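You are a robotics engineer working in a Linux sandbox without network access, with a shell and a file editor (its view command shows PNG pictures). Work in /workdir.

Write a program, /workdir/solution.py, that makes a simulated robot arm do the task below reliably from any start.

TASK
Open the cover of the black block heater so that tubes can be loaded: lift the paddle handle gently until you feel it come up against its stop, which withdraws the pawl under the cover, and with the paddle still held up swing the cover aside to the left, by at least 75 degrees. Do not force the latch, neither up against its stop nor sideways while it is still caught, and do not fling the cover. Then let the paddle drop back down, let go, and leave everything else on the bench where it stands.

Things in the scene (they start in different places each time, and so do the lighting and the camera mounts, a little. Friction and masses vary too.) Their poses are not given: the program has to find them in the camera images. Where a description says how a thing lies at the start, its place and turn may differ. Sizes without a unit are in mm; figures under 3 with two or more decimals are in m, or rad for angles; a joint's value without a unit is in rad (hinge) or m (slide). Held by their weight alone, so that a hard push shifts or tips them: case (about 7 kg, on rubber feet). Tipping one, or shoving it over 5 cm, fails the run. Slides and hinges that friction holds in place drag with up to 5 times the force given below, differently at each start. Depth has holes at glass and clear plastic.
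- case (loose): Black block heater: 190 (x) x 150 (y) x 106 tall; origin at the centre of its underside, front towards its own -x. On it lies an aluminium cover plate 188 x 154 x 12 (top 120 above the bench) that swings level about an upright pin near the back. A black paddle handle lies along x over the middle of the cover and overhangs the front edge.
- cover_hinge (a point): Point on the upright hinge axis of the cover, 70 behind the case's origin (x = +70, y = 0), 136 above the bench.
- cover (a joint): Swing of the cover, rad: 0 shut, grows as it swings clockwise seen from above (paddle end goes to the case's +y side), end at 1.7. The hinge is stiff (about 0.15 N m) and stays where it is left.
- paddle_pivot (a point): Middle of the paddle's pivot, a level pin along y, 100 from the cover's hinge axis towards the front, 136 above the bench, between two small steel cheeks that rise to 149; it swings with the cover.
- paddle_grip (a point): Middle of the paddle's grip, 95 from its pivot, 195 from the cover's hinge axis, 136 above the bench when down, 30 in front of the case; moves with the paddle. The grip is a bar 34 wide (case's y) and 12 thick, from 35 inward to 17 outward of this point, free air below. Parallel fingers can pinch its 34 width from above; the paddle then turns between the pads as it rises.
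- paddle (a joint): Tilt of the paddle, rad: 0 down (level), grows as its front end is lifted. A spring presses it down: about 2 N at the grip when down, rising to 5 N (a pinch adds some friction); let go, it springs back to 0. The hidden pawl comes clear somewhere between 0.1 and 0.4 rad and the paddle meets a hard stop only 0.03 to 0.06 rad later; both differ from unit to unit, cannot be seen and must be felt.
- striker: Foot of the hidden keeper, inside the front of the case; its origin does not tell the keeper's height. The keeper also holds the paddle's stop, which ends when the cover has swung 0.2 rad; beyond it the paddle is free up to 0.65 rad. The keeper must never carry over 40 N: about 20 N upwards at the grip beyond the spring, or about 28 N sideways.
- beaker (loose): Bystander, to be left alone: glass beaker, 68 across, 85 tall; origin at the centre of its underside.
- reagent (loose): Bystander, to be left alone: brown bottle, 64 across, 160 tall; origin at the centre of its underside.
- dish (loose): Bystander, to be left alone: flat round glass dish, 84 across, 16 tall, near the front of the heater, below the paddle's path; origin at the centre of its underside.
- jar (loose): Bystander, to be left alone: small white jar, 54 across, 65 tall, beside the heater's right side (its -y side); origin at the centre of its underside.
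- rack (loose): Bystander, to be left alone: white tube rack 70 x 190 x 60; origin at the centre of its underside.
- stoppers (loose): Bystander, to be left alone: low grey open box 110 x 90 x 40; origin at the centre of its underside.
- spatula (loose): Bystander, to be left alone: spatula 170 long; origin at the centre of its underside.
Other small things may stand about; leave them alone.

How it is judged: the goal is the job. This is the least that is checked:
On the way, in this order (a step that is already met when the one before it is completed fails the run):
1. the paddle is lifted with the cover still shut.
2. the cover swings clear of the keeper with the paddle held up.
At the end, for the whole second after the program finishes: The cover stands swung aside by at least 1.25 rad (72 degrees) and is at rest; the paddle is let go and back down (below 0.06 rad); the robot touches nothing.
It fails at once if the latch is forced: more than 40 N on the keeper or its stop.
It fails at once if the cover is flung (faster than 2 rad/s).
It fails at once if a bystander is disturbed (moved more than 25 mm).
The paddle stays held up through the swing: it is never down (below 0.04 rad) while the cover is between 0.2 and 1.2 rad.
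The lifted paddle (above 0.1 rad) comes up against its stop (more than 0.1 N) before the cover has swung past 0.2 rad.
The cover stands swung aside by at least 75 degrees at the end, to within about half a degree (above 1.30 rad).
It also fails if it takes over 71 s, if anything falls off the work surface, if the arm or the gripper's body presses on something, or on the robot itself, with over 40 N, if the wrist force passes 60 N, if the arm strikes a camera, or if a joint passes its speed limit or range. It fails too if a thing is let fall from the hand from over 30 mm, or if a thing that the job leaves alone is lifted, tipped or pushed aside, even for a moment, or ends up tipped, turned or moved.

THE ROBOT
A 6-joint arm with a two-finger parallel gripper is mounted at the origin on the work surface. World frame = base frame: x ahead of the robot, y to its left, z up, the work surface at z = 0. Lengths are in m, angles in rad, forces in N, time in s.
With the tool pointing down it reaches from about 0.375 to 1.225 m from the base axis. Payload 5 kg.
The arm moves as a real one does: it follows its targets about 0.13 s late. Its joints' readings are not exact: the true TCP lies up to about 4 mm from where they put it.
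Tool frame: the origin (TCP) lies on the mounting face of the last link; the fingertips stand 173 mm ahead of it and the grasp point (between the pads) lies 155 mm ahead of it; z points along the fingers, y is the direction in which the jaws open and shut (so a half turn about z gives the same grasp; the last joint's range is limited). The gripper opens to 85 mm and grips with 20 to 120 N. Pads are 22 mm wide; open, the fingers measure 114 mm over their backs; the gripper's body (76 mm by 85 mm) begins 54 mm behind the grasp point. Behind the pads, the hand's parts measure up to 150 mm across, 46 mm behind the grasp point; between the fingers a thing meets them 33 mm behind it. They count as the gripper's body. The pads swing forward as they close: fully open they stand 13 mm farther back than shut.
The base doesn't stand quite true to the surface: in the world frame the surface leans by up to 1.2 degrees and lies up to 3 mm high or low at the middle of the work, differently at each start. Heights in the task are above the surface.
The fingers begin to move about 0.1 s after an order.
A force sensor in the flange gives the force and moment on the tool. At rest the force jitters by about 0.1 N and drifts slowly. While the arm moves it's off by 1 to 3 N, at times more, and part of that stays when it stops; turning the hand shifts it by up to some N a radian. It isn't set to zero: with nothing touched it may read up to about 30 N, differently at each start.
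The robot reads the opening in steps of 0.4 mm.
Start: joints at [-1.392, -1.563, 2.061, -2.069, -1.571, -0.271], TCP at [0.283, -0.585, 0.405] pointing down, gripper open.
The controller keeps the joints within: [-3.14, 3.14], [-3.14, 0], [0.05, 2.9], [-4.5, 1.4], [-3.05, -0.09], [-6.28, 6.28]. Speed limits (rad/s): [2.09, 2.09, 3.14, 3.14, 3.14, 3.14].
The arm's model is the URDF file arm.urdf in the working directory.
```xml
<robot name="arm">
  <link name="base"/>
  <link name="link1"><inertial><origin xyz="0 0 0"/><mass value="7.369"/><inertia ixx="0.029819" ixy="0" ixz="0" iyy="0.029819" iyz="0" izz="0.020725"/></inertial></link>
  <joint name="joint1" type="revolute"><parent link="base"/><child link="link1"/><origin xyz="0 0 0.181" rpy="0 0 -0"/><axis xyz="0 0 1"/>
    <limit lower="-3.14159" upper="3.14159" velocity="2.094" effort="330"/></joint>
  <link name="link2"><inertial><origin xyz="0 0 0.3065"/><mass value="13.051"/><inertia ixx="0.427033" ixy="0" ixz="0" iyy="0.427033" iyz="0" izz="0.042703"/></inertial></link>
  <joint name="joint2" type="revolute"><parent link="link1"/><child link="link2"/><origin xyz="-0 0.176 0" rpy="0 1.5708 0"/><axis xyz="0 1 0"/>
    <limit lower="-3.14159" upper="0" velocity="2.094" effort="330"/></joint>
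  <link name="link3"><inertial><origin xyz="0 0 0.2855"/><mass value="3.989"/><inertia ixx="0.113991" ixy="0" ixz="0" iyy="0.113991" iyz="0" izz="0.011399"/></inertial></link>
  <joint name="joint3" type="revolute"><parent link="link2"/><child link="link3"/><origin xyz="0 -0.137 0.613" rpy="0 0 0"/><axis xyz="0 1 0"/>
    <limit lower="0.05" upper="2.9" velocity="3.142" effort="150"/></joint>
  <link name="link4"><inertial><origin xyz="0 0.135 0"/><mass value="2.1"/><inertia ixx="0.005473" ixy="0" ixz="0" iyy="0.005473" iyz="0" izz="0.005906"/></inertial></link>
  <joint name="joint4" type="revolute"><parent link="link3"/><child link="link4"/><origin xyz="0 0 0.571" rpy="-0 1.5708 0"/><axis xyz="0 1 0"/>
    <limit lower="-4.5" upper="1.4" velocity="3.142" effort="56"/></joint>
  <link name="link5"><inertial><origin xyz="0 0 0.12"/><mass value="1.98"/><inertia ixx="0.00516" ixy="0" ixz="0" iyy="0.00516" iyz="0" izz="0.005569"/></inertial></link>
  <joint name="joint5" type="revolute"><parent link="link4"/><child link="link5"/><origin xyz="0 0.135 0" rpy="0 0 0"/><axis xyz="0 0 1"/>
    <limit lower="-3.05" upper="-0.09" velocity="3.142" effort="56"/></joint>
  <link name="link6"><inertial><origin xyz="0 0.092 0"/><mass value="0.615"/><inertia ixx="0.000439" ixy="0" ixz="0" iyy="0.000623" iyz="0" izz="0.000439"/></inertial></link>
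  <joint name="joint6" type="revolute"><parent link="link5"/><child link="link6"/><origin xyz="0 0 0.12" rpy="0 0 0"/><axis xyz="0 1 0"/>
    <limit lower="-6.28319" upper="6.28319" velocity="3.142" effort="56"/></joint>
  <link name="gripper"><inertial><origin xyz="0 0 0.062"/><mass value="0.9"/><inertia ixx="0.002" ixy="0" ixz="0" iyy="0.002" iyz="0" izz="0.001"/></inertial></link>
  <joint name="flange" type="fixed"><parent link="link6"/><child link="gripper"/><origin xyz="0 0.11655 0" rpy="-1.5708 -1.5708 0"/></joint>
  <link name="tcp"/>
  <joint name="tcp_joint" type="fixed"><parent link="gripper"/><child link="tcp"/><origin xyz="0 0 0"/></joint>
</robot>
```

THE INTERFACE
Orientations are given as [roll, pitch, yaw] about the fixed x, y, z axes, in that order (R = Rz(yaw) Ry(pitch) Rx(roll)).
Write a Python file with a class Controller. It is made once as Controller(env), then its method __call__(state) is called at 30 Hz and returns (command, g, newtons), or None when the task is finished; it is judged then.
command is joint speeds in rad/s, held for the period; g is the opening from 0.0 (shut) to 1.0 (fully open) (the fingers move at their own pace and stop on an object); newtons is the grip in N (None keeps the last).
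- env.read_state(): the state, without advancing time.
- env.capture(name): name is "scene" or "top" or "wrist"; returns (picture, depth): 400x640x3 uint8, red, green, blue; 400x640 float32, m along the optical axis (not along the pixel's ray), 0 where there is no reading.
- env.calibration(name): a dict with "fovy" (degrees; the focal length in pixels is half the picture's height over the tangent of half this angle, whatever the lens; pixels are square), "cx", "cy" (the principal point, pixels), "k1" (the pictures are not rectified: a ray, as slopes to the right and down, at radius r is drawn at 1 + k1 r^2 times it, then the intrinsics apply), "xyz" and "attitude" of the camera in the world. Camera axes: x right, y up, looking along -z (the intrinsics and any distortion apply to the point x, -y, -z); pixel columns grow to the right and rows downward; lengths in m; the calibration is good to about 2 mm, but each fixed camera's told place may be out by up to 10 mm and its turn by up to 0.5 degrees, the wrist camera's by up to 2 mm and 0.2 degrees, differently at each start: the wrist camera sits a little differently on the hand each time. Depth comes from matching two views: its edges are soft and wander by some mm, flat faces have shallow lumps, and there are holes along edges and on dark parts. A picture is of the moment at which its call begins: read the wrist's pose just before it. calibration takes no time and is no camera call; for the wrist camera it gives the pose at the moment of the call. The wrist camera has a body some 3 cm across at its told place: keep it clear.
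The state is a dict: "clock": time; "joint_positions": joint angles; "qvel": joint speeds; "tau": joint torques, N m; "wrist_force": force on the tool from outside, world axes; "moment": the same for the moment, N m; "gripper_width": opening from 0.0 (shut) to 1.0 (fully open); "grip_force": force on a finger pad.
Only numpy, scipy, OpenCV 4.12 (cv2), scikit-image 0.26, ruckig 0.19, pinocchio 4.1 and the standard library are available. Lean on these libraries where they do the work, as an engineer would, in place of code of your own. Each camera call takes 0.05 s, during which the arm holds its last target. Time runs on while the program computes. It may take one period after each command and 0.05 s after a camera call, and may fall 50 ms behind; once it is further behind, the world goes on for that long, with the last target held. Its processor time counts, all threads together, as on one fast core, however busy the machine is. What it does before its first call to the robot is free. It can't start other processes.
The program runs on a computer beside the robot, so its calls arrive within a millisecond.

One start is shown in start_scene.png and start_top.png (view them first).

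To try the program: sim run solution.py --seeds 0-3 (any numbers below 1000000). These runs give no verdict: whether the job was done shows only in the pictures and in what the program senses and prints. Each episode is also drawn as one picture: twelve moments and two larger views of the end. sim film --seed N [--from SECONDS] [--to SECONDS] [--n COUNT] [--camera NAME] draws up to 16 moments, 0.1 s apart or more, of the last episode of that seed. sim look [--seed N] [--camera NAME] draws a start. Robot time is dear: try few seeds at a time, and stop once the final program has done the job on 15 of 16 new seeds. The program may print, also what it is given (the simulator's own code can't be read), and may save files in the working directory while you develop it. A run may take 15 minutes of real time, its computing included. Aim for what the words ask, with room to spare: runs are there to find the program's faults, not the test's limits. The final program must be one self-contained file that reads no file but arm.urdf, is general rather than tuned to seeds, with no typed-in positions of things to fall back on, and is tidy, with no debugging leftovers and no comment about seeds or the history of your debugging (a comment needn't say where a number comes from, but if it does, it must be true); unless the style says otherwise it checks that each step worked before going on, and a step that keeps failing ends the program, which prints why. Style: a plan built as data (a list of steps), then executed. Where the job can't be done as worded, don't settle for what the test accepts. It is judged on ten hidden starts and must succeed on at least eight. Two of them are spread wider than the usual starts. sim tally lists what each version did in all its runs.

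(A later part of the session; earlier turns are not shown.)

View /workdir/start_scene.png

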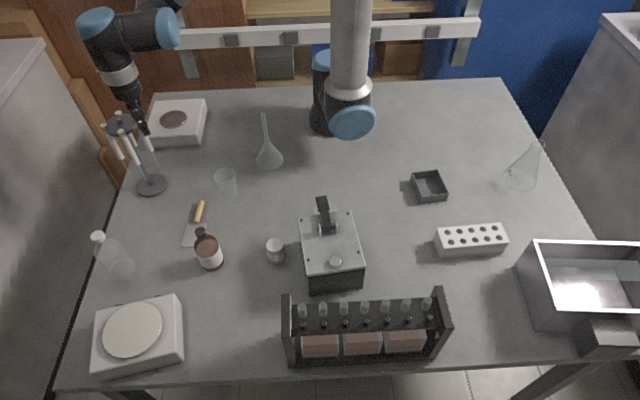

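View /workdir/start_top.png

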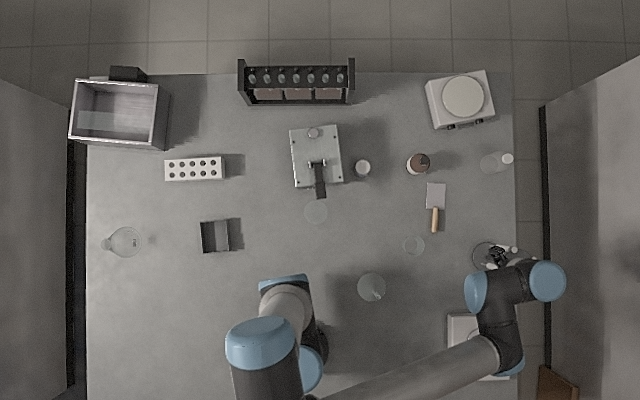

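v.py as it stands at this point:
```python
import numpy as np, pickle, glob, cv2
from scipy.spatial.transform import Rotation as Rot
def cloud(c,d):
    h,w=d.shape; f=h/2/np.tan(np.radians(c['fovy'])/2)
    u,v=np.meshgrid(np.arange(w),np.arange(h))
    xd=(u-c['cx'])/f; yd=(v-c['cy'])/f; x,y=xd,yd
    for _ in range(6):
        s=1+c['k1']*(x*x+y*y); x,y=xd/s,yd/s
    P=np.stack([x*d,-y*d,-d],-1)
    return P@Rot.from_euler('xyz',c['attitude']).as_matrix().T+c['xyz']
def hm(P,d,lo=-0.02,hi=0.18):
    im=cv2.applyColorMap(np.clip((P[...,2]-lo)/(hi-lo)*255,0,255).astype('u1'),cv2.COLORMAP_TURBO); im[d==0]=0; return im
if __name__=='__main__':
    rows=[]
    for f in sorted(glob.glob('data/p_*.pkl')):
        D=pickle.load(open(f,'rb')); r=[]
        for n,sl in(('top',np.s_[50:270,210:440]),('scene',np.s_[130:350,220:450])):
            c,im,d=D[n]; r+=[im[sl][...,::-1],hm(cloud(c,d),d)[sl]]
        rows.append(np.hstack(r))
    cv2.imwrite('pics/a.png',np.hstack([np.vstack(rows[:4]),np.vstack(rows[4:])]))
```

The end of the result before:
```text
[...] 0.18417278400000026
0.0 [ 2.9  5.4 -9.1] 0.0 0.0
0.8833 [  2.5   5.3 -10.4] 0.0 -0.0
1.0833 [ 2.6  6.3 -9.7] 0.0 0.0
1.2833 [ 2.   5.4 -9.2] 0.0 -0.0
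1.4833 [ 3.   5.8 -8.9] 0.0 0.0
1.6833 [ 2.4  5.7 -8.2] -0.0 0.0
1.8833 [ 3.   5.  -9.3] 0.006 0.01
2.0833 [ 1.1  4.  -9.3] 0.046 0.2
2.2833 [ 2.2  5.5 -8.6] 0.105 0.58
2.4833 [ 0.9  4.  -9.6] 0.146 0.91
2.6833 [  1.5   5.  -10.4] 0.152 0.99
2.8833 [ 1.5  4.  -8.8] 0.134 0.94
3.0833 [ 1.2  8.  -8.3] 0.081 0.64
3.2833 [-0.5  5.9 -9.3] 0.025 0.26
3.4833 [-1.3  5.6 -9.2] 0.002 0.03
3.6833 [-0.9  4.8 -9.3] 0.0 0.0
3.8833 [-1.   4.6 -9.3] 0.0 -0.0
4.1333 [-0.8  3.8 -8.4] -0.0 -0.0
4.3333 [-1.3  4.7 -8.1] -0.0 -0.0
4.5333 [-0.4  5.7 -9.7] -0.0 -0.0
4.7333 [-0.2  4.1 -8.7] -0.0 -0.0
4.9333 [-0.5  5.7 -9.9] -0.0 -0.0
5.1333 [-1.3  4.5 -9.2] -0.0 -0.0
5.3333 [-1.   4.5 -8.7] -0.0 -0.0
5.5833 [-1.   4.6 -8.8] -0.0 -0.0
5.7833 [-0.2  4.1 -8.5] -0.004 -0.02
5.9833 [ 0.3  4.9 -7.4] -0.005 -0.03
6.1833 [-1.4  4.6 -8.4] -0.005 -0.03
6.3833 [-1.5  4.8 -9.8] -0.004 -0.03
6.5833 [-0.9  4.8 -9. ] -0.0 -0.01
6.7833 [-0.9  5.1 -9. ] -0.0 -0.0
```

```bash
cd /workdir; cat > solution.py <<'E'
"""Open the block heater: pinch the paddle, lift it to its stop, swing the cover aside.

The job is the list PLAN at the end of this file. Each step is a generator that
yields one joint target per control period and raises StepFailed if its check fails.
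The hand tilts and turns with the paddle, so that the pads need not slip.
"""
from collections import deque
from typing import Callable, NamedTuple, Optional

import cv2
import numpy as np
import pinocchio as pin
from ruckig import InputParameter, Ruckig, Trajectory
from scipy.optimize import least_squares

cv2.setNumThreads(1)

DT = 1 / 30

# The heater, in the frame of its case (m).
COVER_HALF = np.array([0.094, 0.077])
COVER_TOP = 0.120
HINGE_X = 0.070
PIVOT_X = -0.030
PIVOT_Z = 0.136
PADDLE_ARM = 0.095
PADDLE_TIP_X = -0.142
PADDLE_WIDTH = 0.034
PADDLE_TOP = 0.142

# The robot (m, N).
REACH = 1.225
GRASP_DEPTH = 0.154
FULL_OPENING = 0.085
CLEAR_OPENING = 0.065
GRIP_FORCE = 25.0
LOOK_FROM = (-0.045, 0.0, 0.44)  # TCP place from which the wrist camera sees the whole cover

# Angles of the paddle and the cover (rad, rad/s).
LIFT_RATE = 0.03
EASE_RATE = 0.012
STOP_TILT_RANGE = (0.10, 0.53)
PAWL_PAST_SWING = 0.06
KEEPER_PAST_SWING = 0.24
OPEN_SWING = np.radians(85)
REQUIRED_SWING = np.radians(75)

# Forces at the grip (N).
STOP_FORCE = 3.5
LIFT_LIMIT = 16.0
SIDE_LIMIT = 12.0
BUMP_LIMIT = 10.0


class StepFailed(Exception):
    """A step's check did not pass."""


def require(condition, reason):
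    if not condition:
        raise StepFailed(reason)


# ---------------------------------------------------------------- geometry

def pose(xyz=(0, 0, 0), rpy=(0, 0, 0)):
    return pin.SE3(pin.rpy.rpyToMatrix(np.array(rpy, float)), np.array(xyz, float))


def into(frame, points):
    """Points (one per row) expressed in the given frame."""
    return (points - frame.translation) @ frame.rotation


def swung(case, swing):
    """The cover's frame, which is the case's frame when the cover is shut."""
    return case * pose((HINGE_X, 0, 0), (0, 0, -swing)) * pose((-HINGE_X, 0, 0))


def profile(start, goal, speed, acceleration):
    """Jerk-limited positions from rest to rest, one per control period."""
    size = np.size(start)
    request = InputParameter(size)
    request.current_position = np.atleast_1d(start).tolist()
    request.target_position = np.atleast_1d(goal).tolist()
    request.max_velocity = [speed] * size
    request.max_acceleration = [acceleration] * size
    request.max_jerk = [4 * acceleration] * size
    path = Trajectory(size)
    Ruckig(size).calculate(request, path)
    for time in np.arange(DT, path.duration + DT, DT):
        yield np.array(path.at_time(min(time, path.duration))[0])


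class Arm:
    """Kinematics of the arm's TCP."""

    def __init__(self):
        self.model = pin.buildModelFromUrdf("arm.urdf")
        self.data = self.model.createData()
        self.tcp = self.model.getFrameId("tcp")

    def forward(self, joints):
        pin.framesForwardKinematics(self.model, self.data, joints)
        return self.data.oMf[self.tcp].copy()

    def inverse(self, goal, joints):
        for _ in range(100):
            error = pin.log6(self.forward(joints).actInv(goal)).vector
            if np.linalg.norm(error) < 1e-7:
                require(np.all(joints > self.model.lowerPositionLimit + 0.02)
                        and np.all(joints < self.model.upperPositionLimit - 0.02),
                        "the pose is outside a joint's range")
                return joints
            jacobian = pin.computeFrameJacobian(self.model, self.data, joints, self.tcp)
            change = np.linalg.lstsq(jacobian, error, rcond=None)[0]
            joints = joints + change * min(1.0, 0.2 / np.abs(change).max())
        raise StepFailed("the pose is out of reach")


# -------------------------------------------------------------- perception

def capture_cloud(env, camera):
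    """World points seen by a camera, and the camera's place."""
    told = env.calibration(camera)
    _, depth = env.capture(camera)
    focal = depth.shape[0] / 2 / np.tan(np.radians(told["fovy"]) / 2)
    rows, cols = np.nonzero(depth > 0)
    right, down = (cols - told["cx"]) / focal, (rows - told["cy"]) / focal
    stretch = 1.0
    for _ in range(4):
        stretch = 1 + told["k1"] * (right ** 2 + down ** 2) / stretch ** 2
    rays = np.column_stack([right / stretch, -down / stretch, -np.ones(len(rows))])
    eye = pose(told["xyz"], told["attitude"])
    return (rays * depth[rows, cols, None]) @ eye.rotation.T + eye.translation, eye.translation


def fit_plane(points, bands):
    """(a, b, c) of the dominant plane z = a x + b y + c, refitted in narrowing bands."""
    require(len(points) > 200, "too few depth readings")
    design = np.column_stack([points[:, :2], np.ones(len(points))])
    plane = np.array([0, 0, np.median(points[:, 2])])
    for band in bands:
        near = np.abs(design @ plane - points[:, 2]) < band
        require(near.sum() > 100, "no flat surface in view")
        plane = np.linalg.lstsq(design[near], points[near, 2], rcond=None)[0]
    return plane


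def search_bench(cloud, eye):
    """Rough pose of the case: the best match of its shape in a height map of the bench."""
    cell, half = 0.005, 34
    cloud = cloud[(np.hypot(cloud[:, 0], cloud[:, 1]) < REACH) & (cloud[:, 2] > -0.07)]
    bench = fit_plane(cloud[cloud[:, 2] < 0.07][::10], (0.03, 0.015, 0.01))
    # Cancel the camera's depth bias by scaling its rays until the bench lies at z = 0.
    scale = eye[2] / (eye[2] - cloud[:, :2] @ bench[:2] - bench[2])
    cloud = eye + (cloud - eye) * scale[:, None]

    corner = cloud[:, :2].min(axis=0)
    cells = np.round((cloud[:, :2] - corner) / cell).astype(int)
    heights = np.zeros(cells.max(axis=0) + 1, np.float32)
    np.maximum.at(heights, tuple(cells.T), cloud[:, 2].astype(np.float32))
    heights = cv2.morphologyEx(heights, cv2.MORPH_CLOSE, np.ones((3, 3), np.uint8))

    grid_x, grid_y = np.mgrid[-half:half + 1, -half:half + 1] * cell
    surround = cv2.getStructuringElement(cv2.MORPH_ELLIPSE, (9, 9))
    matches = []
    for yaw in np.radians(np.arange(-180, 180, 5)):
        x = grid_x * np.cos(yaw) + grid_y * np.sin(yaw)
        y = grid_y * np.cos(yaw) - grid_x * np.sin(yaw)
        shape = np.zeros(x.shape, np.float32)
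        shape[(abs(x) < COVER_HALF[0]) & (abs(y) < COVER_HALF[1])] = COVER_TOP
        shape[(x > PADDLE_TIP_X) & (x < PIVOT_X) & (abs(y) < PADDLE_WIDTH / 2)] = PADDLE_TOP
        mask = cv2.dilate((shape > 0).astype(np.float32), surround)
        cost = cv2.matchTemplate(heights, shape, cv2.TM_SQDIFF, mask=mask) / mask.sum()
        best = np.unravel_index(cost.argmin(), cost.shape)
        matches.append((cost[best], yaw, corner + (np.array(best) + half) * cell))
    cost, yaw, place = min(matches, key=lambda match: match[0])
    require(np.sqrt(cost) < 0.045, "nothing on the bench is shaped like the heater")
    return pose((*place, 0), (0, 0, yaw))


def fit_cover(cloud, guess):
    """The cover's frame, from the plane and the outline of its plate in a close view."""
    cell, half = 0.001, 220
    local = into(guess, cloud)
    near = (np.abs(local - (0, 0, COVER_TOP)) < (0.19, 0.14, 0.04)).all(axis=1)
    cloud, local = cloud[near], local[near]
    on_plate = (np.abs(local[:, :2]) < COVER_HALF).all(axis=1)
    a, b, c = fit_plane(local[on_plate], (0.006, 0.003, 0.002))
    top = guess * pose((0, 0, c), (np.arctan(b), -np.arctan(a), 0))

    local = into(top, cloud)
    cells = np.round(local[local[:, 2] > -0.006, :2] / cell).astype(int) + half
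    footprint = np.zeros((2 * half, 2 * half), np.uint8)
    footprint[tuple(cells.T)] = 1
    footprint = cv2.morphologyEx(footprint, cv2.MORPH_CLOSE, np.ones((5, 5), np.uint8))
    contours, _ = cv2.findContours(footprint, cv2.RETR_EXTERNAL, cv2.CHAIN_APPROX_NONE)
    outline = (max(contours, key=cv2.contourArea)[:, 0, ::-1] - half) * cell
    outline = np.column_stack([outline, np.zeros(len(outline))])

    def off_edge(rectangle):
        x, y, yaw, *half_size = rectangle
        return (np.abs(into(pose((x, y, 0), (0, 0, yaw)), outline)[:, :2]) - half_size).max(axis=1)

    fit = np.array([0, 0, 0, *COVER_HALF])
    for tolerance in (0.01, 0.001):
        fit = least_squares(off_edge, fit, loss="cauchy", f_scale=tolerance).x
    require(np.abs(fit[3:] - COVER_HALF).max() < 0.005
            and np.mean(np.abs(off_edge(fit)) < 0.003) > 0.5,
            "the outline in view is not the cover's")
    return top * pose((fit[0], fit[1], -COVER_TOP), (0, 0, fit[2]))


def paddle_lies_down(cloud, cover):
    """Whether the top of the grip is seen where it is with the paddle down."""
    offset = into(cover, cloud) - (PIVOT_X - PADDLE_ARM, 0, PADDLE_TOP)
    on_grip = (np.abs(offset) < (0.012, 0.012, 0.06)).all(axis=1)
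    return on_grip.sum() > 20 and abs(np.median(offset[on_grip, 2])) < 0.004


# ----------------------------------------------------------------- control

class Controller:
    def __init__(self, env):
        self.env = env
        self.arm = Arm()
        self.state = env.read_state()
        self.target = np.array(self.state["joint_positions"])
        self.opening = FULL_OPENING
        self.forces = deque(maxlen=10)
        self.force_zero = np.array(self.state["wrist_force"])
        self.case = None
        self.swing = 0.0
        self.tilt = 0.0
        self.give = np.zeros(3)  # how far the hand has yielded to forces, tool axes
        self.at_paddle = False
        self.script = self.execute(PLAN)

    def __call__(self, state):
        self.state = state
        self.forces.append(np.array(state["wrist_force"]))
        target = next(self.script, None)
        if target is None:
            return None
        speeds = (target - self.target) / DT
        speeds /= max(1.0, np.max(np.abs(speeds) / (0.7 * self.arm.model.velocityLimit)))
        self.target = self.target + speeds * DT
        return speeds, self.opening / FULL_OPENING, GRIP_FORCE

    def execute(self, plan):
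        for step in plan:
            if not (yield from self.attempt(step)):
                print(f"Stopped: could not {step.name}.")
                if self.at_paddle:
                    for way_out in WAY_OUT:
                        if not (yield from self.attempt(way_out)):
                            break
                return
        print("Done.")

    def attempt(self, step):
        """Run a step until it works or its tries are used up; return whether it worked."""
        for count in range(1, step.tries + 1):
            try:
                if count > 1 and step.recover:
                    yield from step.recover(self)
                yield from step.action(self, *step.args)
                return True
            except StepFailed as reason:
                print(f"Try {count} of {step.tries} to {step.name} failed: {reason}.")
        return False

    # Force sensing

    def zero_force(self):
        yield from self.hold(0.4)
        self.force_zero = np.mean(self.forces, axis=0)

    def force(self, samples=2):
        """Force on the hand in tool axes: on the paddle, towards its pivot, right and down."""
        world = np.mean(list(self.forces)[-samples:], axis=0) - self.force_zero
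        return self.arm.forward(self.target).rotation.T @ world

    def give_way(self, dead_band):
        """Let the hand drift along each tool axis whose force is beyond its dead band."""
        force, dead_band = self.force(), np.array(dead_band)
        excess = force - np.clip(force, -dead_band, dead_band)
        self.give += np.clip(0.0003 * excess, -0.004, 0.004) * DT
        require(np.abs(self.give).max() < 0.015, "the paddle pulls the hand off its path")

    # Motion

    def hold(self, seconds):
        for _ in range(round(seconds / DT)):
            yield self.target

    def settle(self):
        yield from self.hold(0.4)
        require(np.abs(self.target - self.state["joint_positions"]).max() < 0.01,
                "the arm did not reach its target")

    def move_joints(self, goal):
        yield from profile(self.target, self.arm.inverse(goal, self.target), 0.9, 1.8)
        yield from self.settle()

    def move_straight(self, goal, speed):
        """Move along a line, and stop if the hand meets anything."""
        start, force_before = self.arm.forward(self.target), self.force(5)
        length = max(np.linalg.norm(goal.translation - start.translation), 0.05)
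        for share, in profile(0.0, 1.0, speed / length, 0.5 / length):
            require(np.linalg.norm(self.force() - force_before) < BUMP_LIMIT,
                    "the hand met something")
            yield self.arm.inverse(pin.SE3.Interpolate(start, goal, share), self.target)
        yield from self.settle()

    def hand_pose(self, stand_off=0.0):
        """TCP pose that holds the grip at the present swing and tilt."""
        paddle = swung(self.case, self.swing) * pose((PIVOT_X, 0, PIVOT_Z), (0, self.tilt, 0))
        hand = pose((-PADDLE_ARM, 0, GRASP_DEPTH + stand_off), (np.pi, 0, 0))
        return paddle * hand * pose(self.give)

    def look_pose(self):
        return swung(self.case, self.swing) * pose(LOOK_FROM, (np.pi, 0, 0))

    def follow_paddle(self):
        return self.arm.inverse(self.hand_pose(), self.target)

    def require_pinch(self):
        width = self.state["gripper_width"] * FULL_OPENING
        require(abs(width - PADDLE_WIDTH) < 0.004 and self.state["grip_force"] > 5,
                f"the paddle is not between the pads (opening {width * 1000:.0f} mm)")

    # Steps

    def find_heater(self):
        yield from self.hold(0.1)
        try:
            self.case = search_bench(*capture_cloud(self.env, "top"))
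        except StepFailed:
            self.case = search_bench(*capture_cloud(self.env, "scene"))

    def rise(self, height):
        goal = self.arm.forward(self.target)
        yield from self.move_straight(pose((0, 0, height - goal.translation[2])) * goal, 0.25)

    def travel(self):
        goal = self.look_pose()
        headroom = self.arm.forward(self.target).translation[2] - goal.translation[2]
        yield from self.move_joints(pose((0, 0, headroom)) * goal)

    def measure_heater(self):
        yield from self.move_straight(self.look_pose(), 0.2)
        cloud, _ = capture_cloud(self.env, "wrist")
        self.case = fit_cover(cloud, self.case)
        require(paddle_lies_down(cloud, self.case), "the paddle is not seen at the front")

    def straddle_paddle(self):
        self.opening = CLEAR_OPENING
        self.give = np.zeros(3)
        yield from self.move_straight(self.hand_pose(0.04), 0.15)
        self.at_paddle = True
        yield from self.move_straight(self.hand_pose(), 0.03)

    def pinch_paddle(self):
        """Close slowly, giving way sideways so that neither finger leans on the latch."""
        yield from self.zero_force()
        self.opening = PADDLE_WIDTH + 0.012
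        while self.opening > PADDLE_WIDTH - 0.004:
            self.opening -= 0.008 * DT
            self.give_way((np.inf, 0.7, np.inf))
            yield self.follow_paddle()
        self.opening = 0.0
        for _ in self.hold(1.0):
            self.give_way((np.inf, 0.7, np.inf))
            yield self.follow_paddle()
        self.require_pinch()

    def lift_to_stop(self):
        """Lift until the load jumps above the spring's slow rise and stays there at rest."""
        loads = deque([self.force(5)[2]], maxlen=45)
        while True:
            self.require_pinch()
            load = self.force()[2]
            require(load < LIFT_LIMIT, "the paddle resists too much")
            require(self.tilt < STOP_TILT_RANGE[1], "no stop was felt")
            self.spring_load = np.median(loads)
            if self.tilt > STOP_TILT_RANGE[0] and load > self.spring_load + STOP_FORCE:
                yield from self.hold(0.5)
                if self.force(5)[2] > self.spring_load + STOP_FORCE:
                    print(f"Felt the stop at a tilt of {self.tilt:.2f} rad.")
                    return
            loads.append(load)
            self.tilt += LIFT_RATE * DT
            self.give_way((2.5, 2.5, np.inf))
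            yield self.follow_paddle()

    def ease_off_stop(self):
        """Take the pressure off the stop, without letting the pawl back in."""
        lowest = self.tilt - 0.025
        while self.force(3)[2] > self.spring_load + 1.5:
            require(self.tilt > lowest, "the load does not fall away as it would at the stop")
            self.tilt -= EASE_RATE * DT
            yield self.follow_paddle()
        yield from self.hold(0.3)

    def swing_cover(self, goal, speed):
        for self.swing, in profile(self.swing, goal, speed, 0.4):
            self.require_pinch()
            _, sideways, load = self.force()
            require(abs(sideways) < SIDE_LIMIT, "the cover is caught")
            require(load < LIFT_LIMIT, "the paddle is pressed against its stop")
            self.give_way((3.0, np.inf, np.inf))
            yield self.follow_paddle()

    def lower_paddle(self):
        for self.tilt, in profile(self.tilt, 0.02, 0.15, 0.3):
            if self.force()[2] < -6.0:  # the paddle is already on its seat
                break
            self.give_way((3.0, 6.0, np.inf))
            yield self.follow_paddle()
        yield from self.settle()

    def let_go(self):
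        width = self.state["gripper_width"] * FULL_OPENING
        for self.opening in np.linspace(width, CLEAR_OPENING, 25):
            yield self.target
        yield from self.hold(0.4)
        require(self.state["gripper_width"] * FULL_OPENING > CLEAR_OPENING - 0.005,
                "the fingers did not open")

    def withdraw(self):
        yield from self.move_straight(self.hand_pose(0.06), 0.08)
        self.at_paddle = False

    def confirm_open(self):
        yield from self.move_straight(self.look_pose(), 0.2)
        cloud, _ = capture_cloud(self.env, "wrist")
        cover = fit_cover(cloud, swung(self.case, self.swing))
        angle = -pin.rpy.matrixToRpy(self.case.actInv(cover).rotation)[2]
        print(f"The cover is seen swung by {np.degrees(angle):.1f} degrees.")
        require(angle > REQUIRED_SWING, "the cover is not open far enough")
        require(paddle_lies_down(cloud, cover), "the paddle is not back down")

    # Recoveries

    def look_again(self):
        yield from self.let_go()
        yield from self.withdraw()
        yield from self.measure_heater()

    def straddle_again(self):
        yield from self.look_again()
        yield from self.straddle_paddle()

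    def unlatch_again(self):
        for self.swing, in profile(self.swing, 0.0, 0.1, 1.0):
            yield self.follow_paddle()
        yield from self.hold(0.4)
        yield from self.lift_to_stop()
        yield from self.ease_off_stop()


class Step(NamedTuple):
    name: str
    action: Callable
    args: tuple = ()
    tries: int = 1
    recover: Optional[Callable] = None  # runs before each try after the first


WAY_OUT = [
    Step("let the paddle down", Controller.lower_paddle),
    Step("let go", Controller.let_go, tries=2),
    Step("withdraw", Controller.withdraw, tries=2),
]

PLAN = [
    Step("find the heater", Controller.find_heater, tries=3),
    Step("rise above the things on the bench", Controller.rise, (0.58,), tries=2),
    Step("move over the heater", Controller.travel),
    Step("measure the heater", Controller.measure_heater, tries=3),
    Step("straddle the paddle", Controller.straddle_paddle,
         tries=2, recover=Controller.look_again),
    Step("pinch the paddle", Controller.pinch_paddle,
         tries=2, recover=Controller.straddle_again),
    Step("lift the paddle to its stop", Controller.lift_to_stop),
    Step("ease off the stop", Controller.ease_off_stop,
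         tries=3, recover=Controller.lift_to_stop),
    Step("swing the pawl past the keeper", Controller.swing_cover, (PAWL_PAST_SWING, 0.025),
         tries=3, recover=Controller.unlatch_again),
    Step("swing clear of the stop", Controller.swing_cover, (KEEPER_PAST_SWING, 0.1),
         tries=2, recover=Controller.unlatch_again),
    Step("swing the cover aside", Controller.swing_cover, (OPEN_SWING, 0.3)),
    *WAY_OUT,
    Step("confirm that the cover is open", Controller.confirm_open, tries=2),
]
E
cat > tail.py <<'E'

import pickle
_C=Controller
class Controller(_C):
    def __init__(s,env):
        s.log=[]; s.name=''; super().__init__(env); s.tag=None
    def attempt(s,step):
        s.name=step.name
        return (yield from super().attempt(step))
    def __call__(s,st):
        if s.tag is None: s.tag='%06d'%(int(abs(st['wrist_force'][0])*1e6)%1000000)
        r=super().__call__(st)
        T=s.arm.forward(st['joint_positions'])
        s.log.append((s.name,[st['clock'],s.tilt,s.swing,*s.force(1),*(s.give*1e3),st['gripper_width']*85,st['grip_force'],*(T.rotation.T@st['moment'])]))
        if r is None:
            pickle.dump(s.log,open('data/l_%s.pkl'%s.tag,'wb'))
            print('tag',s.tag,'case',s.case.translation.round(3),np.degrees(pin.rpy.matrixToRpy(s.case.rotation)).round(1),'give',(s.give*1e3).round(1))
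            out=[]
            for k in ('pinch','lift the','ease','swing the pawl','swing clear','swing the cover','let the'):
                a=np.array([v for n,v in s.log if n.startswith(k)])
                if len(a): out.append('%s %s'%(k.split()[-1] if 'swing' in k else k.split()[0],[round(float(c[np.abs(c).argmax()]),1) for c in a[:,3:6].T]))
            print(' '.join(out))
            try:
                c=fit_cover(capture_cloud(s.env,'wrist')[0],swung(s.case,s.swing)); h=np.array([HINGE_X,0,.12])
                print('hinge shift mm',((c*h-s.case*h)*1e3).round(1))
            except StepFailed: pass
        return r
E
cat > pl.py <<'E'
import sys,pickle,numpy as np,cv2
ims=[]
for t in sys.argv[1:]:
    L=pickle.load(open('data/l_%s.pkl'%t,'rb')); a=np.array([v for n,v in L]); N=[n for n,v in L]
    i0=N.index('pinch the paddle'); i1=N.index('withdraw'); a=a[i0+13:i1]; N=N[i0+13:i1]
    im=np.full((400,1800,3),255,'u1'); X=((a[:,0]-a[0,0])/(a[-1,0]-a[0,0])*1750+40).astype(int); Y=lambda f:(260-np.asarray(f)*15).astype(int)
    for f in range(-8,17,2): cv2.line(im,(30,int(Y(f))),(1800,int(Y(f))),(220,)*3 if f else (0,0,0)); cv2.putText(im,str(f),(0,int(Y(f))),0,.4,(0,0,0))
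    for i in range(len(N)):
        if i==0 or N[i]!=N[i-1]: cv2.line(im,(X[i],0),(X[i],400),(150,)*3); cv2.putText(im,'%.1f %s'%(a[i,0],N[i][:12]),(X[i],12),0,.4,(0,0,0))
    for v,c in((a[:,3],(0,0,255)),(a[:,4],(0,160,0)),(a[:,5],(255,0,0)),(a[:,1]*30,(0,0,0)),((a[:,12]-a[0,12])*10,(200,0,200))):
        cv2.polylines(im,[np.column_stack([X,Y(v)]).astype('i4')],False,c)
    ims.append(im)
cv2.imwrite('pics/a.png',np.vstack(ims))
E
cat solution.py tail.py > dev.py; sim run dev.py --seeds 0-1
```

```text
seed 0: ran (48.37 s, 0.57 s of it while the program computed)
  peaks (forces smoothed over 0.04 s; joint_speed as a share of its limit): {'wrist_N': 9.46, 'joint_speed': 0.43}
  printed:
    Felt the stop at a tilt of 0.39 rad.
    The cover is seen swung by 84.4 degrees.
    Done.
    tag 933051 case [ 0.548 -0.093  0.005] [  0.6   0.1 -23.5] give [-3.  -1.3  0. ]
    pinch [-3.2, -6.6, -2.7] lift [4.8, -1.3, 7.2] ease [4.8, -0.9, 7.0] pawl [-3.5, 6.9, 2.3] clear [-3.5, 6.3, -2.4] cover [-6.7, -7.8, 4.8] let [-4.1, -7.6, 4.5]
    hinge shift mm [2.9 1.4 0.2]
seed 1: ran (43.08 s, 0.51 s of it while the program computed)
  peaks (forces smoothed over 0.04 s; joint_speed as a share of its limit): {'wrist_N': 9.57, 'joint_speed': 0.43}
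  printed:
    Felt the stop at a tilt of 0.26 rad.
    The cover is seen swung by 84.0 degrees.
    Done.
    tag 748130 case [ 0.569 -0.108  0.002] [ 0.   0.9 10.3] give [-0.1  0.4  0. ]
    pinch [-3.2, -3.8, -3.7] lift [5.6, 3.2, 8.7] ease [5.5, 3.4, 8.5] pawl [3.4, 4.2, 4.4] clear [3.8, 4.2, 4.4] cover [-5.6, 4.5, 3.4] let [-3.5, 3.6, 2.5]
    hinge shift mm [3.4 1.2 0.3]
seed 0 drawn, picture: /workdir/pics/film_14_0.png
seed 1 drawn, picture: /workdir/pics/film_14_1.png
2 run
```

```bash
cd /workdir; python3 pl.py 933051 748130
```

View /workdir/pics/a.png

View /workdir/pics/film_14_0.png

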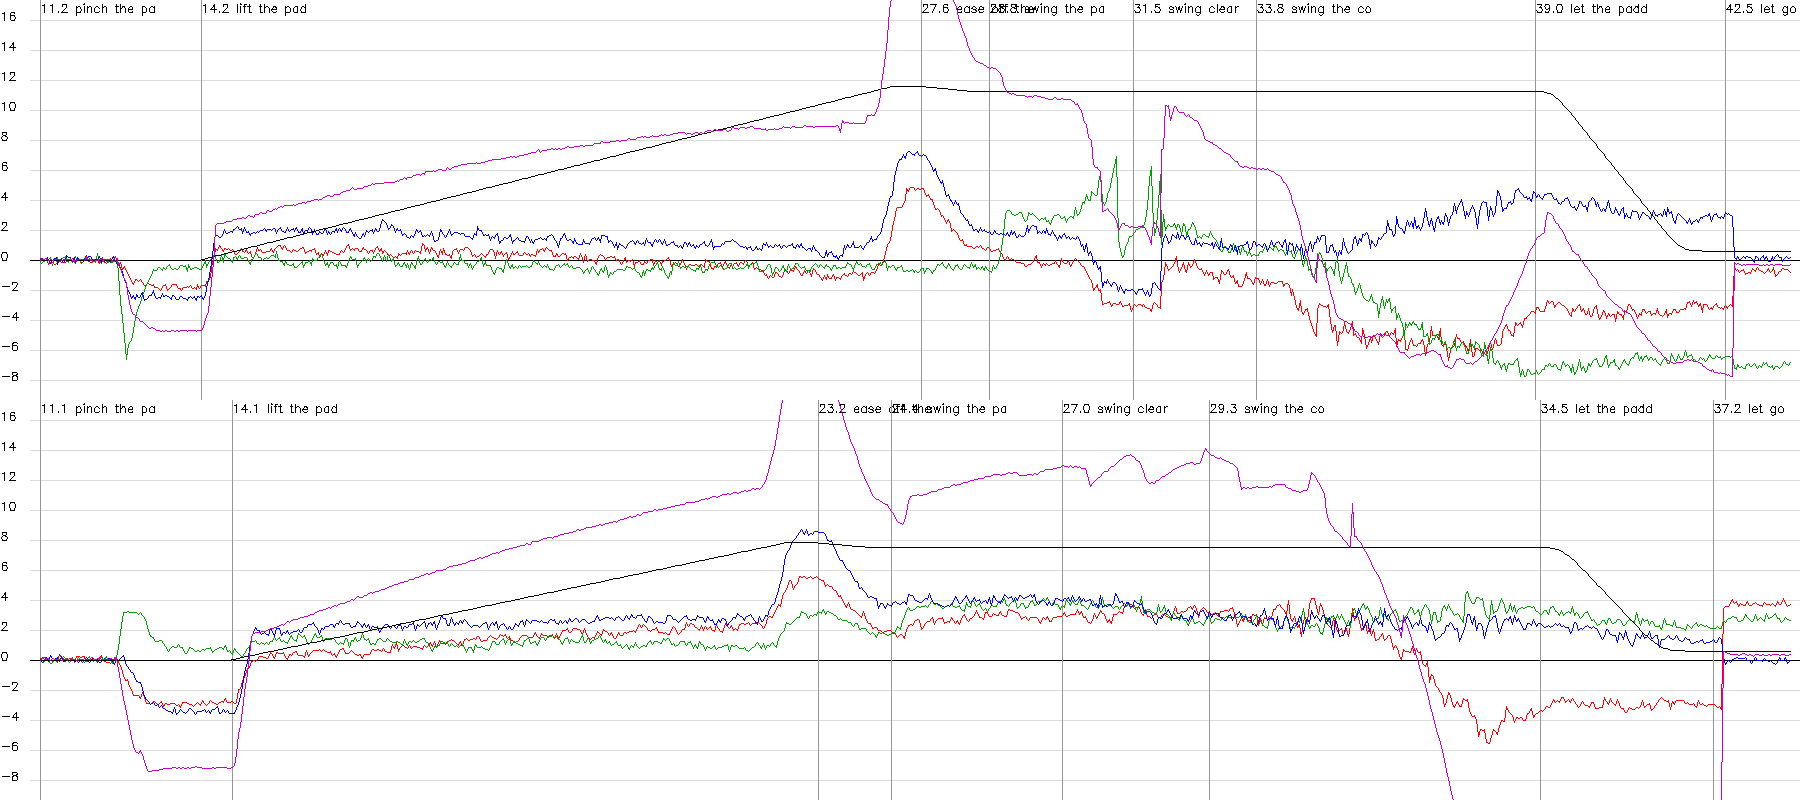

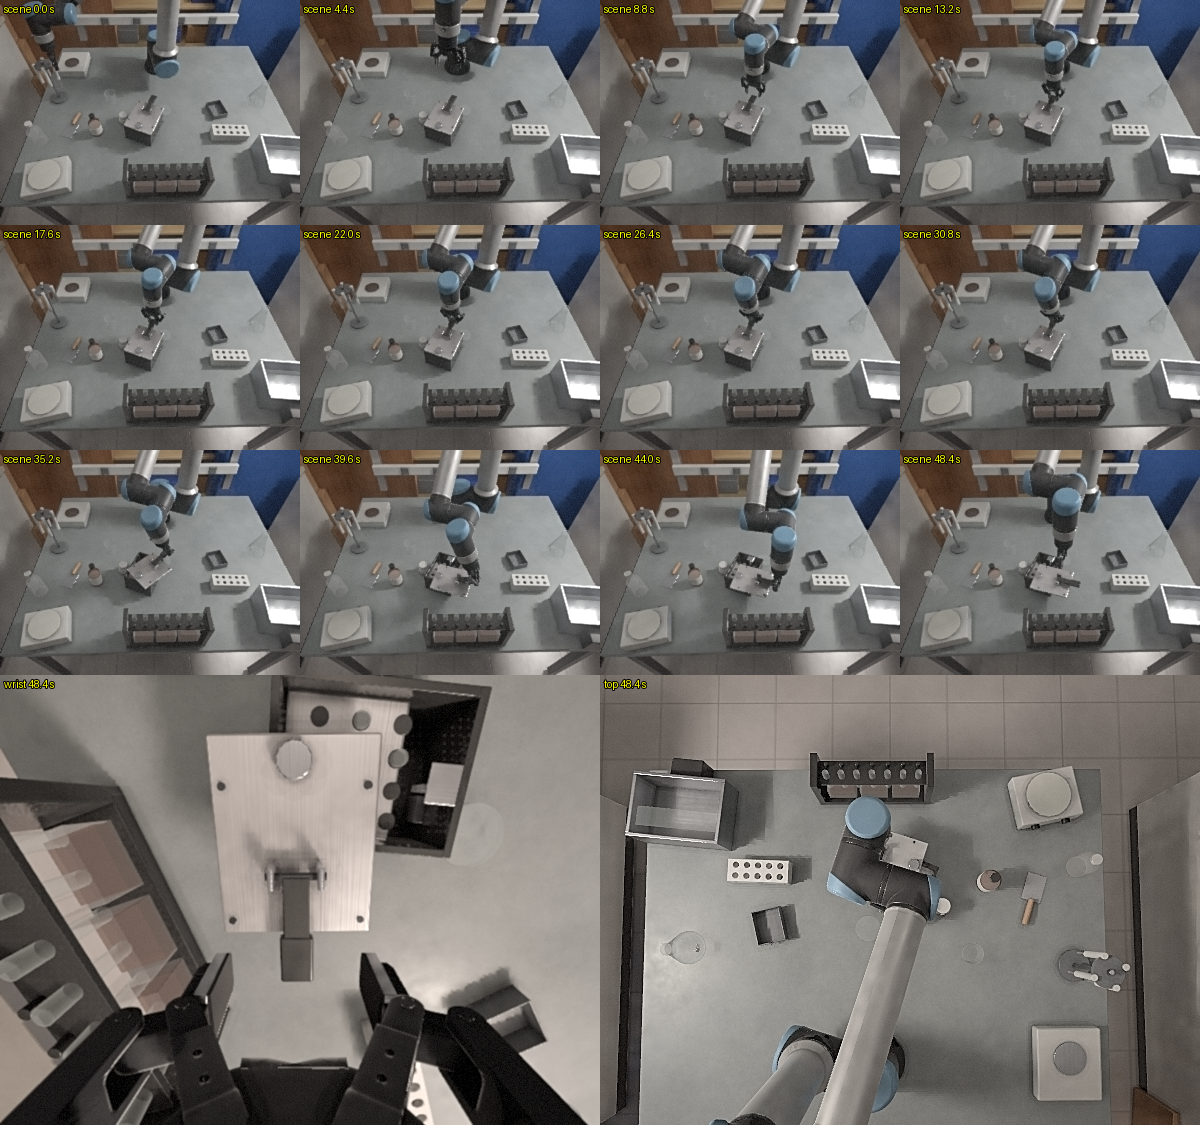

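```bash
cd /workdir; cat > t3.py <<'E'
import pickle,numpy as np,sys
np.set_printoptions(precision=3,suppress=True,linewidth=200)
L=pickle.load(open('data/l_933051.pkl','rb')); a=np.array([v for n,v in L]); N=[n for n,v in L]
i=N.index('pinch the paddle'); a[:,11:]-=a[i+5:i+15,11:].mean(0)
for r in a[(a[:,0]>25.5)&(a[:,0]<32.6)][::3]: print(r, round((r[12]-.27*r[3]+.095*r[5])/.095,1))
E
python3 t3.py; sim film --seed 0 --from 28 --to 36 --n 9 --camera wrist
```

```text
[25.533  0.341  0.    -1.106 -0.483  0.535  0.    -0.51   0.    33.214 25.032  0.168  0.887  0.123] 13.0
[25.633  0.344  0.    -0.936 -0.337  0.561  0.    -0.51   0.    33.214 25.032  0.169  0.887  0.131] 12.6
[25.733  0.347  0.    -1.38  -0.464  0.196  0.    -0.51   0.    33.214 25.032  0.176  0.888  0.128] 13.5
[25.833  0.35   0.    -0.935 -0.424  0.206  0.    -0.51   0.    33.214 25.032  0.178  0.888  0.126] 12.2
[25.933  0.353  0.    -0.936 -0.346  0.237  0.    -0.51   0.    33.214 25.033  0.177  0.889  0.129] 12.3
[26.033  0.356  0.    -1.141 -0.508  0.026  0.    -0.51   0.    33.214 25.033  0.185  0.889  0.124] 12.6
[26.133  0.359  0.    -0.879 -0.481  0.952  0.    -0.51   0.    33.214 25.032  0.2    0.909  0.092] 13.0
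[26.233  0.362  0.    -0.902 -0.308  0.837  0.    -0.51   0.    33.214 25.029  0.189  0.909  0.094] 13.0
[26.333  0.365  0.    -0.834 -0.438  0.855  0.    -0.51   0.    33.214 25.027  0.188  0.91   0.091] 12.8
[26.433  0.368  0.    -0.959 -0.254  0.984  0.    -0.51   0.    33.214 25.025  0.187  0.909  0.092] 13.3
[26.533  0.371  0.    -0.985 -0.533  0.953  0.    -0.51   0.    33.214 25.014  0.191  0.916  0.087] 13.4
[26.633  0.374  0.    -0.846 -0.577  1.554  0.    -0.51   0.    33.214 25.059  0.173  0.966  0.084] 14.1
[26.733  0.377  0.    -0.731 -0.294  1.372  0.    -0.51   0.    33.214 25.049  0.174  0.995  0.081] 13.9
[26.833  0.38   0.    -0.331 -0.337  1.969  0.    -0.51   0.    33.214 25.106  0.171  1.172  0.087] 15.2
[26.933  0.383  0.     1.052 -0.698  3.365  0.    -0.51   0.    33.214 25.225  0.167  1.474  0.083] 15.9
[27.033  0.386  0.     2.158 -0.334  4.332  0.    -0.51   0.    33.214 25.372  0.162  1.854  0.088] 17.7
[27.133  0.386  0.     3.502 -0.495  6.374  0.    -0.51   0.    33.214 25.526  0.159  2.122  0.075] 18.8
[27.233  0.386  0.     3.674 -0.739  7.066  0.    -0.51   0.    33.214 25.564  0.151  2.232  0.08 ] 20.1
[27.333  0.386  0.     4.587 -0.763  7.22   0.    -0.51   0.    33.214 25.588  0.149  2.468  0.074] 20.2
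[27.433  0.386  0.     4.767 -0.805  6.977  0.    -0.51   0.    33.214 25.594  0.147  2.475  0.077] 19.5
[27.533  0.386  0.     4.677 -0.768  6.989  0.    -0.51   0.    33.214 25.597  0.152  2.487  0.084] 19.9
[27.633  0.385  0.     4.536 -0.894  6.953  0.    -0.51   0.    33.214 25.602  0.152  2.44   0.069] 19.7
[27.733  0.384  0.     4.064 -0.728  6.463  0.    -0.51   0.    33.214 25.618  0.154  2.317  0.075] 19.3
[27.833  0.382  0.     3.348 -0.633  6.071  0.    -0.51   0.    33.214 25.7    0.15   2.2    0.074] 19.7
[27.933  0.381  0.     2.883 -0.262  5.12   0.    -0.51   0.    33.214 25.768  0.149  2.062  0.072] 18.6
[28.033  0.38   0.     2.443 -0.538  4.218  0.    -0.51   0.    33.214 25.835  0.116  1.929  0.078] 17.6
[28.133  0.379  0.     1.899 -0.534  3.975  0.    -0.51   0.    33.214 25.896  0.118  1.786  0.074] 17.4
[28.233  0.378  0.     1.786 -0.319  3.688  0.    -0.51   0.    33.214 25.948  0.115  1.654  0.076] 16.0
[28.333  0.376  0.     1.369 -0.582  3.017  0.    -0.51   0.    33.214 25.995  0.116  1.536  0.077] 15.3
[28.433  0.375  0.     0.882 -0.484  2.695  0.    -0.51   0.    33.214 26.036  0.12   1.437  0.075] 15.3
[28.533  0.374  0.     0.781 -0.523  1.957  0.    -0.51   0.    33.214 26.072  0.118  1.348  0.073] 13.9
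[28.633  0.374  0.     0.802 -0.514  1.86   0.    -0.51   0.    33.214 26.097  0.117  1.316  0.077] 13.4
[28.733  0.374  0.     0.713 -0.721  2.056  0.    -0.51   0.    33.214 26.101  0.128  1.293  0.074] 13.6
[28.833  0.374  0.     0.763 -0.752  1.928  0.    -0.51   0.    33.214 26.101  0.122  1.277  0.073] 13.2
[28.933  0.374  0.001  0.625 -0.539  1.981  0.    -0.51   0.    33.214 26.099  0.107  1.271  0.069] 13.6
[29.033  0.374  0.003  0.476  0.354  1.793  0.    -0.51   0.    33.214 26.113 -0.114  1.24   0.062] 13.5
[29.133  0.374  0.005 -0.022  3.022  1.664  0.    -0.51   0.    33.214 26.131 -0.854  1.133 -0.005] 13.7
[29.233  0.374  0.008  0.078  3.139  1.97   0.    -0.51   0.    33.214 26.134 -0.877  1.099 -0.044] 13.3
[29.333  0.374  0.01  -0.181  3.055  1.478  0.    -0.51   0.    33.214 26.135 -0.87   1.093 -0.046] 13.5
[29.433  0.374  0.013 -0.231  3.135  1.556  0.    -0.51   0.    33.214 26.135 -0.868  1.097 -0.046] 13.8
[29.533  0.374  0.015 -0.379  2.696  2.321  0.    -0.51   0.    33.214 26.135 -0.864  1.083 -0.057] 14.8
[29.633  0.374  0.018 -0.16   3.076  2.28   0.    -0.51   0.    33.214 26.136 -0.86   1.081 -0.055] 14.1
[29.733  0.374  0.02  -0.15   2.799  1.754  0.    -0.51   0.    33.214 26.136 -0.849  1.087 -0.059] 13.6
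[29.833  0.374  0.023 -0.262  2.68   1.982  0.    -0.51   0.    33.214 26.136 -0.844  1.081 -0.058] 14.1
[29.933  0.374  0.025 -0.353  2.61   1.724  0.    -0.51   0.    33.214 26.136 -0.844  1.068 -0.064] 14.0
[30.033  0.374  0.028 -0.241  2.957  1.651  0.    -0.51   0.    33.214 26.136 -0.835  1.079 -0.071] 13.7
[30.133  0.374  0.03  -0.475  2.964  1.629  0.    -0.51   0.    33.214 26.137 -0.836  1.069 -0.069] 14.2
[30.233  0.374  0.033 -0.236  2.873  1.758  0.    -0.51   0.    33.214 26.137 -0.828  1.067 -0.07 ] 13.7
[30.333  0.374  0.035 -0.422  2.931  1.389  0.    -0.51   0.    33.214 26.138 -0.847  1.067 -0.067] 13.8
[30.433  0.374  0.038  0.077  3.476  1.358  0.    -0.51   0.    33.214 26.147 -0.909  1.037 -0.073] 12.1
[30.533  0.374  0.04  -0.377  3.478  0.877  0.    -0.51   0.    33.214 26.169 -1.008  0.991 -0.094] 12.4
[30.633  0.374  0.043 -0.795  4.34   1.097  0.    -0.51   0.    33.214 26.202 -1.177  0.9   -0.103] 12.8
[30.733  0.374  0.045 -1.342  4.554  0.461  0.    -0.51   0.    33.214 26.243 -1.35   0.794 -0.123] 12.6
[30.833  0.374  0.048 -1.641  4.382 -0.411  0.    -0.51   0.    33.214 26.326 -1.393  0.614 -0.129] 10.7
[30.933  0.374  0.05  -2.948  3.98  -1.839  0.    -0.51   0.    33.214 26.492 -1.143  0.324 -0.141] 9.9
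[31.033  0.374  0.053 -2.851  4.387 -1.277  0.    -0.51   0.    33.214 26.464 -1.219  0.34  -0.117] 10.4
[31.133  0.374  0.055 -2.899  5.987 -1.483  0.    -0.51   0.    33.214 26.471 -1.7    0.296 -0.151] 9.9
[31.233  0.374  0.058 -2.961  1.406 -2.095  0.    -0.51   0.    33.214 26.546 -0.603  0.197 -0.139] 8.4
[31.333  0.374  0.06  -3.026  0.383 -2.225 -0.001 -0.51   0.    33.214 26.539 -0.185  0.238 -0.04 ] 8.9
[31.433  0.374  0.06  -2.916  1.593 -2.007 -0.002 -0.51   0.    33.214 26.542 -0.44   0.215 -0.068] 8.5
[31.533  0.374  0.06  -2.962  1.821 -2.102 -0.007 -0.51   0.    33.214 26.542 -0.59   0.212 -0.08 ] 8.6
[31.633  0.374  0.061 -2.986  2.135 -1.986 -0.008 -0.51   0.    33.214 26.54  -0.66   0.223 -0.093] 8.9
[31.733  0.374  0.065 -3.136  2.655 -2.385 -0.009 -0.51   0.    33.214 26.546 -0.909  0.207 -0.097] 8.7
[31.833  0.374  0.072 -3.465  6.25  -2.23  -0.017 -0.51   0.    33.214 26.569 -1.963  0.104 -0.174] 8.7
[31.933  0.374  0.082 -2.996  2.209 -1.673 -0.02  -0.51   0.    33.214 26.532 -0.657  0.234 -0.108] 9.3
[32.033  0.374  0.092 -1.534  1.045  0.555 -0.023 -0.51   0.    33.214 26.281 -0.539  0.734 -0.149] 12.6
[32.133  0.374  0.102 -0.451  2.318  1.426 -0.023 -0.51   0.    33.214 26.152 -0.768  1.019 -0.131] 13.4
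[32.233  0.374  0.112 -0.419  2.239  1.729 -0.023 -0.51   0.    33.214 26.192 -0.77   0.974 -0.156] 13.2
[32.333  0.374  0.122 -0.271  2.384  1.8   -0.023 -0.51   0.    33.214 26.154 -0.754  0.994 -0.16 ] 13.0
[32.433  0.374  0.132 -0.177  2.431  1.631 -0.023 -0.51   0.    33.214 26.156 -0.747  0.979 -0.17 ] 12.4
[32.533  0.374  0.142 -0.193  2.018  1.636 -0.023 -0.51   0.    33.214 26.158 -0.736  0.965 -0.184] 12.3
picture: /workdir/pics/part_0_0.png
```

View /workdir/pics/part_0_0.png

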